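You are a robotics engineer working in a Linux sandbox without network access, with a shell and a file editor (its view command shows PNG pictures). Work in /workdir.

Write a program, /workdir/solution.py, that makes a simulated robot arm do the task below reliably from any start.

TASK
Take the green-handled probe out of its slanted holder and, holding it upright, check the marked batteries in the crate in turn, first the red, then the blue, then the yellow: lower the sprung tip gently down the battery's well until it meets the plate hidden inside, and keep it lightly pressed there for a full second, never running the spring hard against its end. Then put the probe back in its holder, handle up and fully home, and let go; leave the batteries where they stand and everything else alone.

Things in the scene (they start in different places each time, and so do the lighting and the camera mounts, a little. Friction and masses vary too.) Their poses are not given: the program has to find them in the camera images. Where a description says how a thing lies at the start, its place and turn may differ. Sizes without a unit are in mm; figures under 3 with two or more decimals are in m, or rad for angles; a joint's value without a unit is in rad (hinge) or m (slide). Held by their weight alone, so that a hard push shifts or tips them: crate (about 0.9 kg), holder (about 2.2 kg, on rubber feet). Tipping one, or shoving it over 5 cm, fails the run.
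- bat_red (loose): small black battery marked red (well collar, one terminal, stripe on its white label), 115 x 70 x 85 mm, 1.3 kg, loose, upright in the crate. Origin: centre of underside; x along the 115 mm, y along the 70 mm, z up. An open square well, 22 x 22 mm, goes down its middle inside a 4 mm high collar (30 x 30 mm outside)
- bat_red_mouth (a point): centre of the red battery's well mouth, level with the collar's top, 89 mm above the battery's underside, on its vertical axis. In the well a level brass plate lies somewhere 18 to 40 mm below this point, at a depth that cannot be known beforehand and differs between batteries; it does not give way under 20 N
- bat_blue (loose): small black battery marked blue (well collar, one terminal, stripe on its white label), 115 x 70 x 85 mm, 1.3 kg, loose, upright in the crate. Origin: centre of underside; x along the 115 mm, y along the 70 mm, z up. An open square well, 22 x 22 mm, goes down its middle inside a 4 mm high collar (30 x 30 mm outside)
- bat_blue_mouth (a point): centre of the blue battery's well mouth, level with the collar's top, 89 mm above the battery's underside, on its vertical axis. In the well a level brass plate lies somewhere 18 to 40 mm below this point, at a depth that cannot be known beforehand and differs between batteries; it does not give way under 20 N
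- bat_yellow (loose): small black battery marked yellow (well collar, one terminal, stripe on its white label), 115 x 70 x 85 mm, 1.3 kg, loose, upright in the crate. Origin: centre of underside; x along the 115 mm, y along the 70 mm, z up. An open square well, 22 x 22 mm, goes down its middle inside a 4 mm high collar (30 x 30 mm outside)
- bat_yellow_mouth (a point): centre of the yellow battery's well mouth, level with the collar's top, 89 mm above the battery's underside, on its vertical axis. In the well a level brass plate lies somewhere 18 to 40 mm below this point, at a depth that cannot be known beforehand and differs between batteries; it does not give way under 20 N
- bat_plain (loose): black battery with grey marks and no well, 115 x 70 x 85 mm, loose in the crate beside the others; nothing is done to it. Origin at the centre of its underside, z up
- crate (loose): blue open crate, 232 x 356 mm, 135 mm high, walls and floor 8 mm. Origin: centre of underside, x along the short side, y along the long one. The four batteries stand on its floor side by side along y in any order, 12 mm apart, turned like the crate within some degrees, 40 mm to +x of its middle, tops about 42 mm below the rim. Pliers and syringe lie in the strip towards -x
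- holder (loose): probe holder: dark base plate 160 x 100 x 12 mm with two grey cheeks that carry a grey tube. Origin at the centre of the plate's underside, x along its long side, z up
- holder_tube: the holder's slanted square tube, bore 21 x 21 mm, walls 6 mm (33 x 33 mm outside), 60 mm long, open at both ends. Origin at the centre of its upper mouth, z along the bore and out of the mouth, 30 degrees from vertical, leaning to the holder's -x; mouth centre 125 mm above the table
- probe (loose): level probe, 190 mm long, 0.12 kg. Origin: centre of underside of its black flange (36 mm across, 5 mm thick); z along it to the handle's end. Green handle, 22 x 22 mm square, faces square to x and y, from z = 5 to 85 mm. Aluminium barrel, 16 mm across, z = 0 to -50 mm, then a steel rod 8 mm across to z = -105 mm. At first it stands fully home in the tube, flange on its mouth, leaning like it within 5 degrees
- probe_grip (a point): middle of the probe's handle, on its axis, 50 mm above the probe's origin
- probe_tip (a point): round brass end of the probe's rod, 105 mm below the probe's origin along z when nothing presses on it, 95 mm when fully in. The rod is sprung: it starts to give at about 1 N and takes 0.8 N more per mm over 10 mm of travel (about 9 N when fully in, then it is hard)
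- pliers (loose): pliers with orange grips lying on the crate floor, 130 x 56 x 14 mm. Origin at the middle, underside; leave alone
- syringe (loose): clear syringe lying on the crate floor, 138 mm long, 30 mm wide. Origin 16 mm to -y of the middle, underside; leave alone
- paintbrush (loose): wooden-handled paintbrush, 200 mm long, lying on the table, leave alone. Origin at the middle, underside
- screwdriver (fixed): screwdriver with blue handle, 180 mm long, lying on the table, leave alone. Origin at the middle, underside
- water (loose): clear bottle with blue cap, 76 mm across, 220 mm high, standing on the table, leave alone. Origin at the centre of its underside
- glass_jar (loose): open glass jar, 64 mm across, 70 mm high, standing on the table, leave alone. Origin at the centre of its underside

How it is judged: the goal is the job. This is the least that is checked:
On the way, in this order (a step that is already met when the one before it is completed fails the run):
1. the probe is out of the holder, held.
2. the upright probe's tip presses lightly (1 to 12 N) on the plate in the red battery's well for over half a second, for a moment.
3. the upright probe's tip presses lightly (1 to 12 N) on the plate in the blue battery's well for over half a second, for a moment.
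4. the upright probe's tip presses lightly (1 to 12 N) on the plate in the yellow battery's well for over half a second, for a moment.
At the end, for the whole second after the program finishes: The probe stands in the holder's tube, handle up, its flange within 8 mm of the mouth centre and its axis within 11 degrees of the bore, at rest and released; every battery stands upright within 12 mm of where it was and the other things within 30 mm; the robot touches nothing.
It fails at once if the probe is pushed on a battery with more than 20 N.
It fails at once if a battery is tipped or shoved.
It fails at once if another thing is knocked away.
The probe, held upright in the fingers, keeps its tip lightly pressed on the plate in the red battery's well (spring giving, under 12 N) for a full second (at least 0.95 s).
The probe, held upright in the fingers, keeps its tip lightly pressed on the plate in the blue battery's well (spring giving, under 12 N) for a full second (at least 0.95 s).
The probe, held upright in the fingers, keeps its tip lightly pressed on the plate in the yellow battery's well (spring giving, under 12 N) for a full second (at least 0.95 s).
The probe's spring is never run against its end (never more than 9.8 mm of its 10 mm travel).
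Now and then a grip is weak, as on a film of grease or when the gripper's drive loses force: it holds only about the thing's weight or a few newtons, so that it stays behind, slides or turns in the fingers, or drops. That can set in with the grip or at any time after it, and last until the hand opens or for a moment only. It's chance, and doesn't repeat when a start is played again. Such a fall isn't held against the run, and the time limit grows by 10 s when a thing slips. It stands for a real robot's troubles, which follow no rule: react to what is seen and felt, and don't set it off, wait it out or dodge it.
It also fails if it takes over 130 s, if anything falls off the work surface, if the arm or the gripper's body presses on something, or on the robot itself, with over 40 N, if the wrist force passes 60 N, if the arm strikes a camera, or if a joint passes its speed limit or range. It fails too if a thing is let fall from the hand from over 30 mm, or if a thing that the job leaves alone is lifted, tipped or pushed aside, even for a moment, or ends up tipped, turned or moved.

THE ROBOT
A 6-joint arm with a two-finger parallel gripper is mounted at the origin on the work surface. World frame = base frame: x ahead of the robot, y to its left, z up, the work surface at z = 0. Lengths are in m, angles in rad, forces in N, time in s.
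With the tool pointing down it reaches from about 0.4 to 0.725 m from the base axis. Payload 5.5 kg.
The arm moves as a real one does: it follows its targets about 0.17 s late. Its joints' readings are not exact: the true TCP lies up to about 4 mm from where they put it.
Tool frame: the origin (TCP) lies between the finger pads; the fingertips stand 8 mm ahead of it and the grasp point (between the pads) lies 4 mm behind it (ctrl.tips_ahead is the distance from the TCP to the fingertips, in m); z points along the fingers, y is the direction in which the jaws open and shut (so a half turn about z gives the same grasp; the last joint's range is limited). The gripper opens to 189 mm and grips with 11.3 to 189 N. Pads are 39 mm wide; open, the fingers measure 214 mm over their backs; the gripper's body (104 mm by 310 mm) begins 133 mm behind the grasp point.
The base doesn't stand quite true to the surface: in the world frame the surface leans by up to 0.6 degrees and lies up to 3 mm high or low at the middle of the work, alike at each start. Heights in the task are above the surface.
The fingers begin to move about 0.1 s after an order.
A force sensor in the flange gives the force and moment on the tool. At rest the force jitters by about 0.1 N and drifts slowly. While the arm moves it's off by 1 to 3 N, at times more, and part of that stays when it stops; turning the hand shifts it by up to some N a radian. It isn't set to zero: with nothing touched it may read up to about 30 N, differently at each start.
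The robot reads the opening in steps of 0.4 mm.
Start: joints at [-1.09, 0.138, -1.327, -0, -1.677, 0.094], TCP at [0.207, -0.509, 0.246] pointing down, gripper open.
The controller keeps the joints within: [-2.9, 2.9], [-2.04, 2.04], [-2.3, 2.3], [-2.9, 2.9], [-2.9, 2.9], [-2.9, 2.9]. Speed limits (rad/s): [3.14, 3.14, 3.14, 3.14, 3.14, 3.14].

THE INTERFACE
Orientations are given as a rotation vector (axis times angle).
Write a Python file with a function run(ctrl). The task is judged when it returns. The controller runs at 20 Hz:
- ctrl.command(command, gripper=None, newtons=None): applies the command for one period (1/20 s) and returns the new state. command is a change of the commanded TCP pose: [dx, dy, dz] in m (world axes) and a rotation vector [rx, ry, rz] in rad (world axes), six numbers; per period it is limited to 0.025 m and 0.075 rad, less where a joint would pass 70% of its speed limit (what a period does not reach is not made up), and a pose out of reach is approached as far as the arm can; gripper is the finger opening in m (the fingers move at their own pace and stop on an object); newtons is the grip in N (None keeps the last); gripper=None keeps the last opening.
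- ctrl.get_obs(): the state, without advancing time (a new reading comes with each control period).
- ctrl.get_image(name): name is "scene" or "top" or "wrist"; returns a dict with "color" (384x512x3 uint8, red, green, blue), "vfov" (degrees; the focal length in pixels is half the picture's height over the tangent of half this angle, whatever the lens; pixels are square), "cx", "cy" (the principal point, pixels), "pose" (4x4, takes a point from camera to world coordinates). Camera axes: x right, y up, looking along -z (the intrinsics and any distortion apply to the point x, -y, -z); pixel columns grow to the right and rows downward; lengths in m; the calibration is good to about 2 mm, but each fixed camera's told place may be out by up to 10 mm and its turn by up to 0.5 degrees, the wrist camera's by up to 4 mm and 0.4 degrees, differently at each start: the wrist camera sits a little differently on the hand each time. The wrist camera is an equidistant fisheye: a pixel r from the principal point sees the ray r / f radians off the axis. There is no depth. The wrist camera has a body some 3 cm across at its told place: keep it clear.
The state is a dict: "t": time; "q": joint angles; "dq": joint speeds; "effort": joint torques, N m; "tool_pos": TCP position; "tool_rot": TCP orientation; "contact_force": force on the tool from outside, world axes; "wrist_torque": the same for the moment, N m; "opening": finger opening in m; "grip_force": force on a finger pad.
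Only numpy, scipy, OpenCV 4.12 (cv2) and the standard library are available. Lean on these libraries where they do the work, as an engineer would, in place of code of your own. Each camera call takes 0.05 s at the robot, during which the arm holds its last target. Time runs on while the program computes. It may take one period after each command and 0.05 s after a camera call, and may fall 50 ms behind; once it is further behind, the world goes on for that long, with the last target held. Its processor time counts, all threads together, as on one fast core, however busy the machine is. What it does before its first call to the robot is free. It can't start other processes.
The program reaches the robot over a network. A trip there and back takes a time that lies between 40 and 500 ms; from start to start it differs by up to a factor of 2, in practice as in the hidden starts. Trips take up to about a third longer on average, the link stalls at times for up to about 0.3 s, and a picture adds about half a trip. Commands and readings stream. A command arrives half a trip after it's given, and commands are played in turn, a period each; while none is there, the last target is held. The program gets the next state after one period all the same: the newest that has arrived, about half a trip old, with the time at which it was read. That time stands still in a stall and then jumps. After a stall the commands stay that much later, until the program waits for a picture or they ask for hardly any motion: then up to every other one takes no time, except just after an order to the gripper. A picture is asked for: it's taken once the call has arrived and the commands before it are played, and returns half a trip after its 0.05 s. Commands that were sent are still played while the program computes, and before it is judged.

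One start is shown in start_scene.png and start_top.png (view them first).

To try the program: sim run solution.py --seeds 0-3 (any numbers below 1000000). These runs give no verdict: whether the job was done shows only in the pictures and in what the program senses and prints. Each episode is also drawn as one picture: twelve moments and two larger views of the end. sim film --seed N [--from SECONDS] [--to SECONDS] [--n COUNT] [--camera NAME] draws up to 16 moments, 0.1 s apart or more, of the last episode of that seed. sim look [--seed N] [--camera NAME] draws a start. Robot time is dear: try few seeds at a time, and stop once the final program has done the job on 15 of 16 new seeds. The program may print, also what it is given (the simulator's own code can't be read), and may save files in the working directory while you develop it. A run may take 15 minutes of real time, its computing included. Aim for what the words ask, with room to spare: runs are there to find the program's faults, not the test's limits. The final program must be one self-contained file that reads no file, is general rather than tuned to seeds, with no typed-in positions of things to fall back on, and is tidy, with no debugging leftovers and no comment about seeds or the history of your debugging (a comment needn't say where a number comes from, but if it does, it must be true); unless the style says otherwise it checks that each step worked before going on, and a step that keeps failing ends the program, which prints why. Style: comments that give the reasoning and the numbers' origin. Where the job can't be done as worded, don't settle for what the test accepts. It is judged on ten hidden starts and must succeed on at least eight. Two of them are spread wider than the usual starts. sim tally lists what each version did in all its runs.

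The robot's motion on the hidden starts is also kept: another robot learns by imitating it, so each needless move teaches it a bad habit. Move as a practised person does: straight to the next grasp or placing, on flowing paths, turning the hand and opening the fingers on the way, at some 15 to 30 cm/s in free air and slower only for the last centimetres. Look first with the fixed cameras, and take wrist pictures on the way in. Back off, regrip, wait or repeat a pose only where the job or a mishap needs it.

View /workdir/start_scene.png

View /workdir/start_top.png

```bash
cd /workdir; ls -la; sim --help; sim run --help; sim look --help; sim film --help; nproc; python3 -V; python3 -c "import matplotlib; print(matplotlib.__version__)"
```

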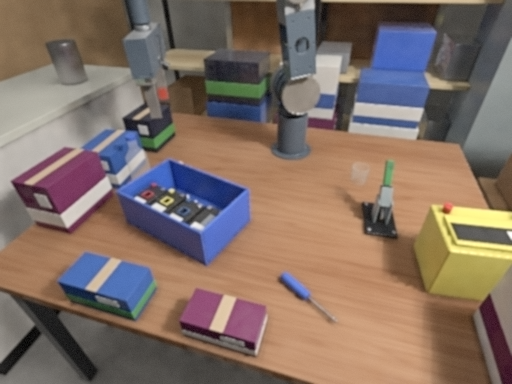

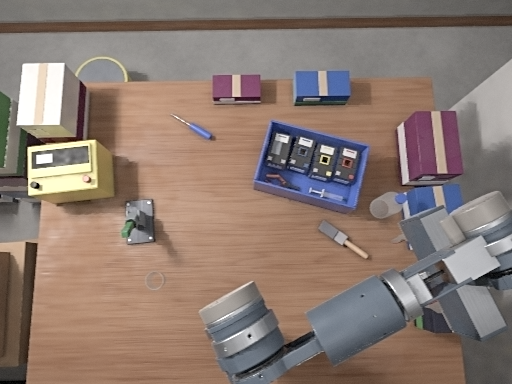

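```text
total 540
drwxr-xr-x  3 agent agent   4096 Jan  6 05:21 .
drwxr-xr-x 23 root  root    4096 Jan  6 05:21 ..
drwxr-xr-x  2 agent agent   4096 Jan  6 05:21 pics
-rw-r--r--  1 agent agent 271345 Jan  1  1970 start_scene.png
-rw-r--r--  1 agent agent 264671 Jan  1  1970 start_top.png
usage: sim [-h] {run,look,film,tally} ...

positional arguments:
  {run,look,film,tally}

options:
  -h, --help            show this help message and exit
usage: sim run [-h] [--seeds SEEDS] [--film] program

positional arguments:
  program

options:
  -h, --help     show this help message and exit
  --seeds SEEDS
  --film
usage: sim look [-h] [--seed SEED] [--camera CAMERA]

options:
  -h, --help       show this help message and exit
  --seed SEED
  --camera CAMERA
usage: sim film [-h] [--seed SEED] [--from START] [--to STOP] [--n N]
                [--camera CAMERA]

options:
  -h, --help       show this help message and exit
  --seed SEED
  --from START
  --to STOP
  --n N
  --camera CAMERA
4
Python 3.13.15
Traceback (most recent call last):
  File "<string>", line 1, in <module>
    import matplotlib; print(matplotlib.__version__)
    ^^^^^^^^^^^^^^^^^
ModuleNotFoundError: No module named 'matplotlib'
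```

```bash
cd /workdir; mkdir -p d; cat > cap.py <<'E'
import numpy as np, cv2, pickle, time, os
def run(ctrl):
    o=ctrl.get_obs(); print(o); print([a for a in dir(ctrl) if not a.startswith('_')], ctrl.tips_ahead)
    D={}
    for n in ['top','scene','wrist']:
        im=ctrl.get_image(n); D[n]=im
        print(n,{k:v for k,v in im.items() if k!='color'}, ctrl.get_obs()['t'])
    D['obs']=ctrl.get_obs()
    k=len([f for f in os.listdir('d') if f.startswith('cap')])
    pickle.dump(D,open(f'd/cap_{os.getpid()}_{int(time.time()*1000)%100000}.pkl','wb'))
E
sim run cap.py --seeds 0-1; ls d pics; for s in 2 3 4 5; do sim look --seed $s; done; ls pics
```

```text
seed 0: ran (2.73 s)
  peaks (forces smoothed over 0.04 s; joint_speed as a share of its limit): {'wrist_N': 0.04, 'joint_speed': 0.0}
  printed:
    {'t': 0.0, 'q': array([-1.09040933e+00,  1.37977182e-01, -1.32779884e+00,  1.09978935e-04,
           -1.67669596e+00,  9.35867515e-02]), 'dq': array([ 1.07186387e-03, -6.44461175e-04, -2.19007022e-03, -8.38303637e-04,
           -1.60801646e-03,  5.75399215e-05]), 'effort': array([ 4.74234483e-01, -7.04841407e+01,  4.41926859e+01, -2.55326282e+00,
           -8.38268269e-02,  6.09543365e-03]), 'tool_pos': array([ 0.20745575, -0.50918083,  0.24603869]), 'tool_rot': array([-2.60656107e+00,  1.75276868e+00,  1.13090527e-03]), 'contact_force': array([  7.52598149,  14.18877415, -23.7485793 ]), 'wrist_torque': array([ 0.45551018, -0.03450811,  0.12499412]), 'grip_force': 0.0, 'opening': 0.188672}
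    ['MotionError', 'command', 'get_image', 'get_obs', 'tips_ahead'] 0.008
    top {'vfov': 51.27964737601547, 'cx': 250.95065983210753, 'cy': 190.42704890325984, 'pose': array([[-0.01011635,  0.98426973, -0.17638241,  0.2331562 ],
           [-0.99993049, -0.00888919,  0.00774618, -0.03741748],
           [ 0.00605644,  0.17644851,  0.98429124,  1.44409646],
           [ 0.        ,  0.        ,  0.        ,  1.        ]])} 0.325
    scene {'vfov': 64.18558655066232, 'cx': 255.7544496277986, 'cy': 188.73508336632915, 'pose': array([[-0.30694341, -0.5908712 ,  0.74609448,  1.2123262 ],
           [ 0.95169843, -0.19671221,  0.23574224,  0.20814105],
           [ 0.0074726 ,  0.78241647,  0.62271071,  0.7491647 ],
           [ 0.        ,  0.        ,  0.        ,  1.        ]])} 0.7917
    wrist {'vfov': 61.17687421215751, 'cx': 260.856044908094, 'cy': 196.60521567694516, 'pose': array([[-9.25962542e-01,  3.65034008e-01,  9.66620101e-02,
             2.48186288e-01],
           [-3.77614848e-01, -8.94682316e-01, -2.38643206e-01,
            -5.93678783e-01],
           [-6.31095029e-04, -2.57475680e-01,  9.66284573e-01,
             4.82920419e-01],
           [ 0.00000000e+00,  0.00000000e+00,  0.00000000e+00,
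             1.00000000e+00]])} 1.3
seed 1: ran (2.72 s)
  peaks (forces smoothed over 0.04 s; joint_speed as a share of its limit): {'wrist_N': 0.04, 'joint_speed': 0.0}
  printed:
    {'t': 0.0, 'q': array([-1.09040320e+00,  1.37982803e-01, -1.32780740e+00,  1.03874242e-04,
           -1.67669423e+00,  9.36029735e-02]), 'dq': array([-3.46473910e-04,  3.55368041e-04, -1.88756322e-03, -7.00441745e-05,
            2.33877485e-03,  1.84715648e-03]), 'effort': array([ 4.77523688e-01, -7.05040305e+01,  4.42001931e+01, -2.55101028e+00,
           -6.70657724e-02,  1.41530853e-02]), 'tool_pos': array([ 0.20745494, -0.50917816,  0.24603176]), 'tool_rot': array([-2.60655116e+00,  1.75278233e+00,  1.15263384e-03]), 'contact_force': array([  2.03664669, -13.72347237,  -6.12920489]), 'wrist_torque': array([0.04192761, 0.00719156, 0.01614199]), 'grip_force': 0.0, 'opening': 0.188672}
    ['MotionError', 'command', 'get_image', 'get_obs', 'tips_ahead'] 0.008
    top {'vfov': 51.27964737601547, 'cx': 250.95065983210753, 'cy': 190.42704890325984, 'pose': array([[-1.97222969e-02,  9.82808671e-01, -1.83570551e-01,
             2.10822542e-01],
           [-9.99802134e-01, -1.98631313e-02,  1.07172371e-03,
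            -2.52423111e-02],
           [-2.59298660e-03,  1.83555366e-01,  9.83005953e-01,
             1.46206641e+00],
           [ 0.00000000e+00,  0.00000000e+00,  0.00000000e+00,
             1.00000000e+00]])} 0.325
    scene {'vfov': 64.18558655066232, 'cx': 255.7544496277986, 'cy': 188.73508336632915, 'pose': array([[-0.27313335, -0.58431761,  0.76418002,  1.21656908],
           [ 0.96195795, -0.17079217,  0.21322976,  0.18767766],
           [ 0.00592206,  0.7933492 ,  0.60873801,  0.70703531],
           [ 0.        ,  0.        ,  0.        ,  1.        ]])} 0.7167
    wrist {'vfov': 61.17687421215751, 'cx': 260.856044908094, 'cy': 196.60521567694516, 'pose': array([[-9.25962449e-01,  3.65034152e-01,  9.66623525e-02,
             2.48183971e-01],
           [-3.77615074e-01, -8.94682069e-01, -2.38643774e-01,
            -5.93679282e-01],
           [-6.31053932e-04, -2.57476335e-01,  9.66284399e-01,
             4.82917186e-01],
           [ 0.00000000e+00,  0.00000000e+00,  0.00000000e+00,
             1.00000000e+00]])} 1.275
2 run
d:
cap_867_41953.pkl
cap_868_41707.pkl

pics:
picture: /workdir/pics/look_1.png
picture: /workdir/pics/look_2.png
picture: /workdir/pics/look_3.png
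picture: /workdir/pics/look_4.png
look_1.png
look_2.png
look_3.png
look_4.png
```

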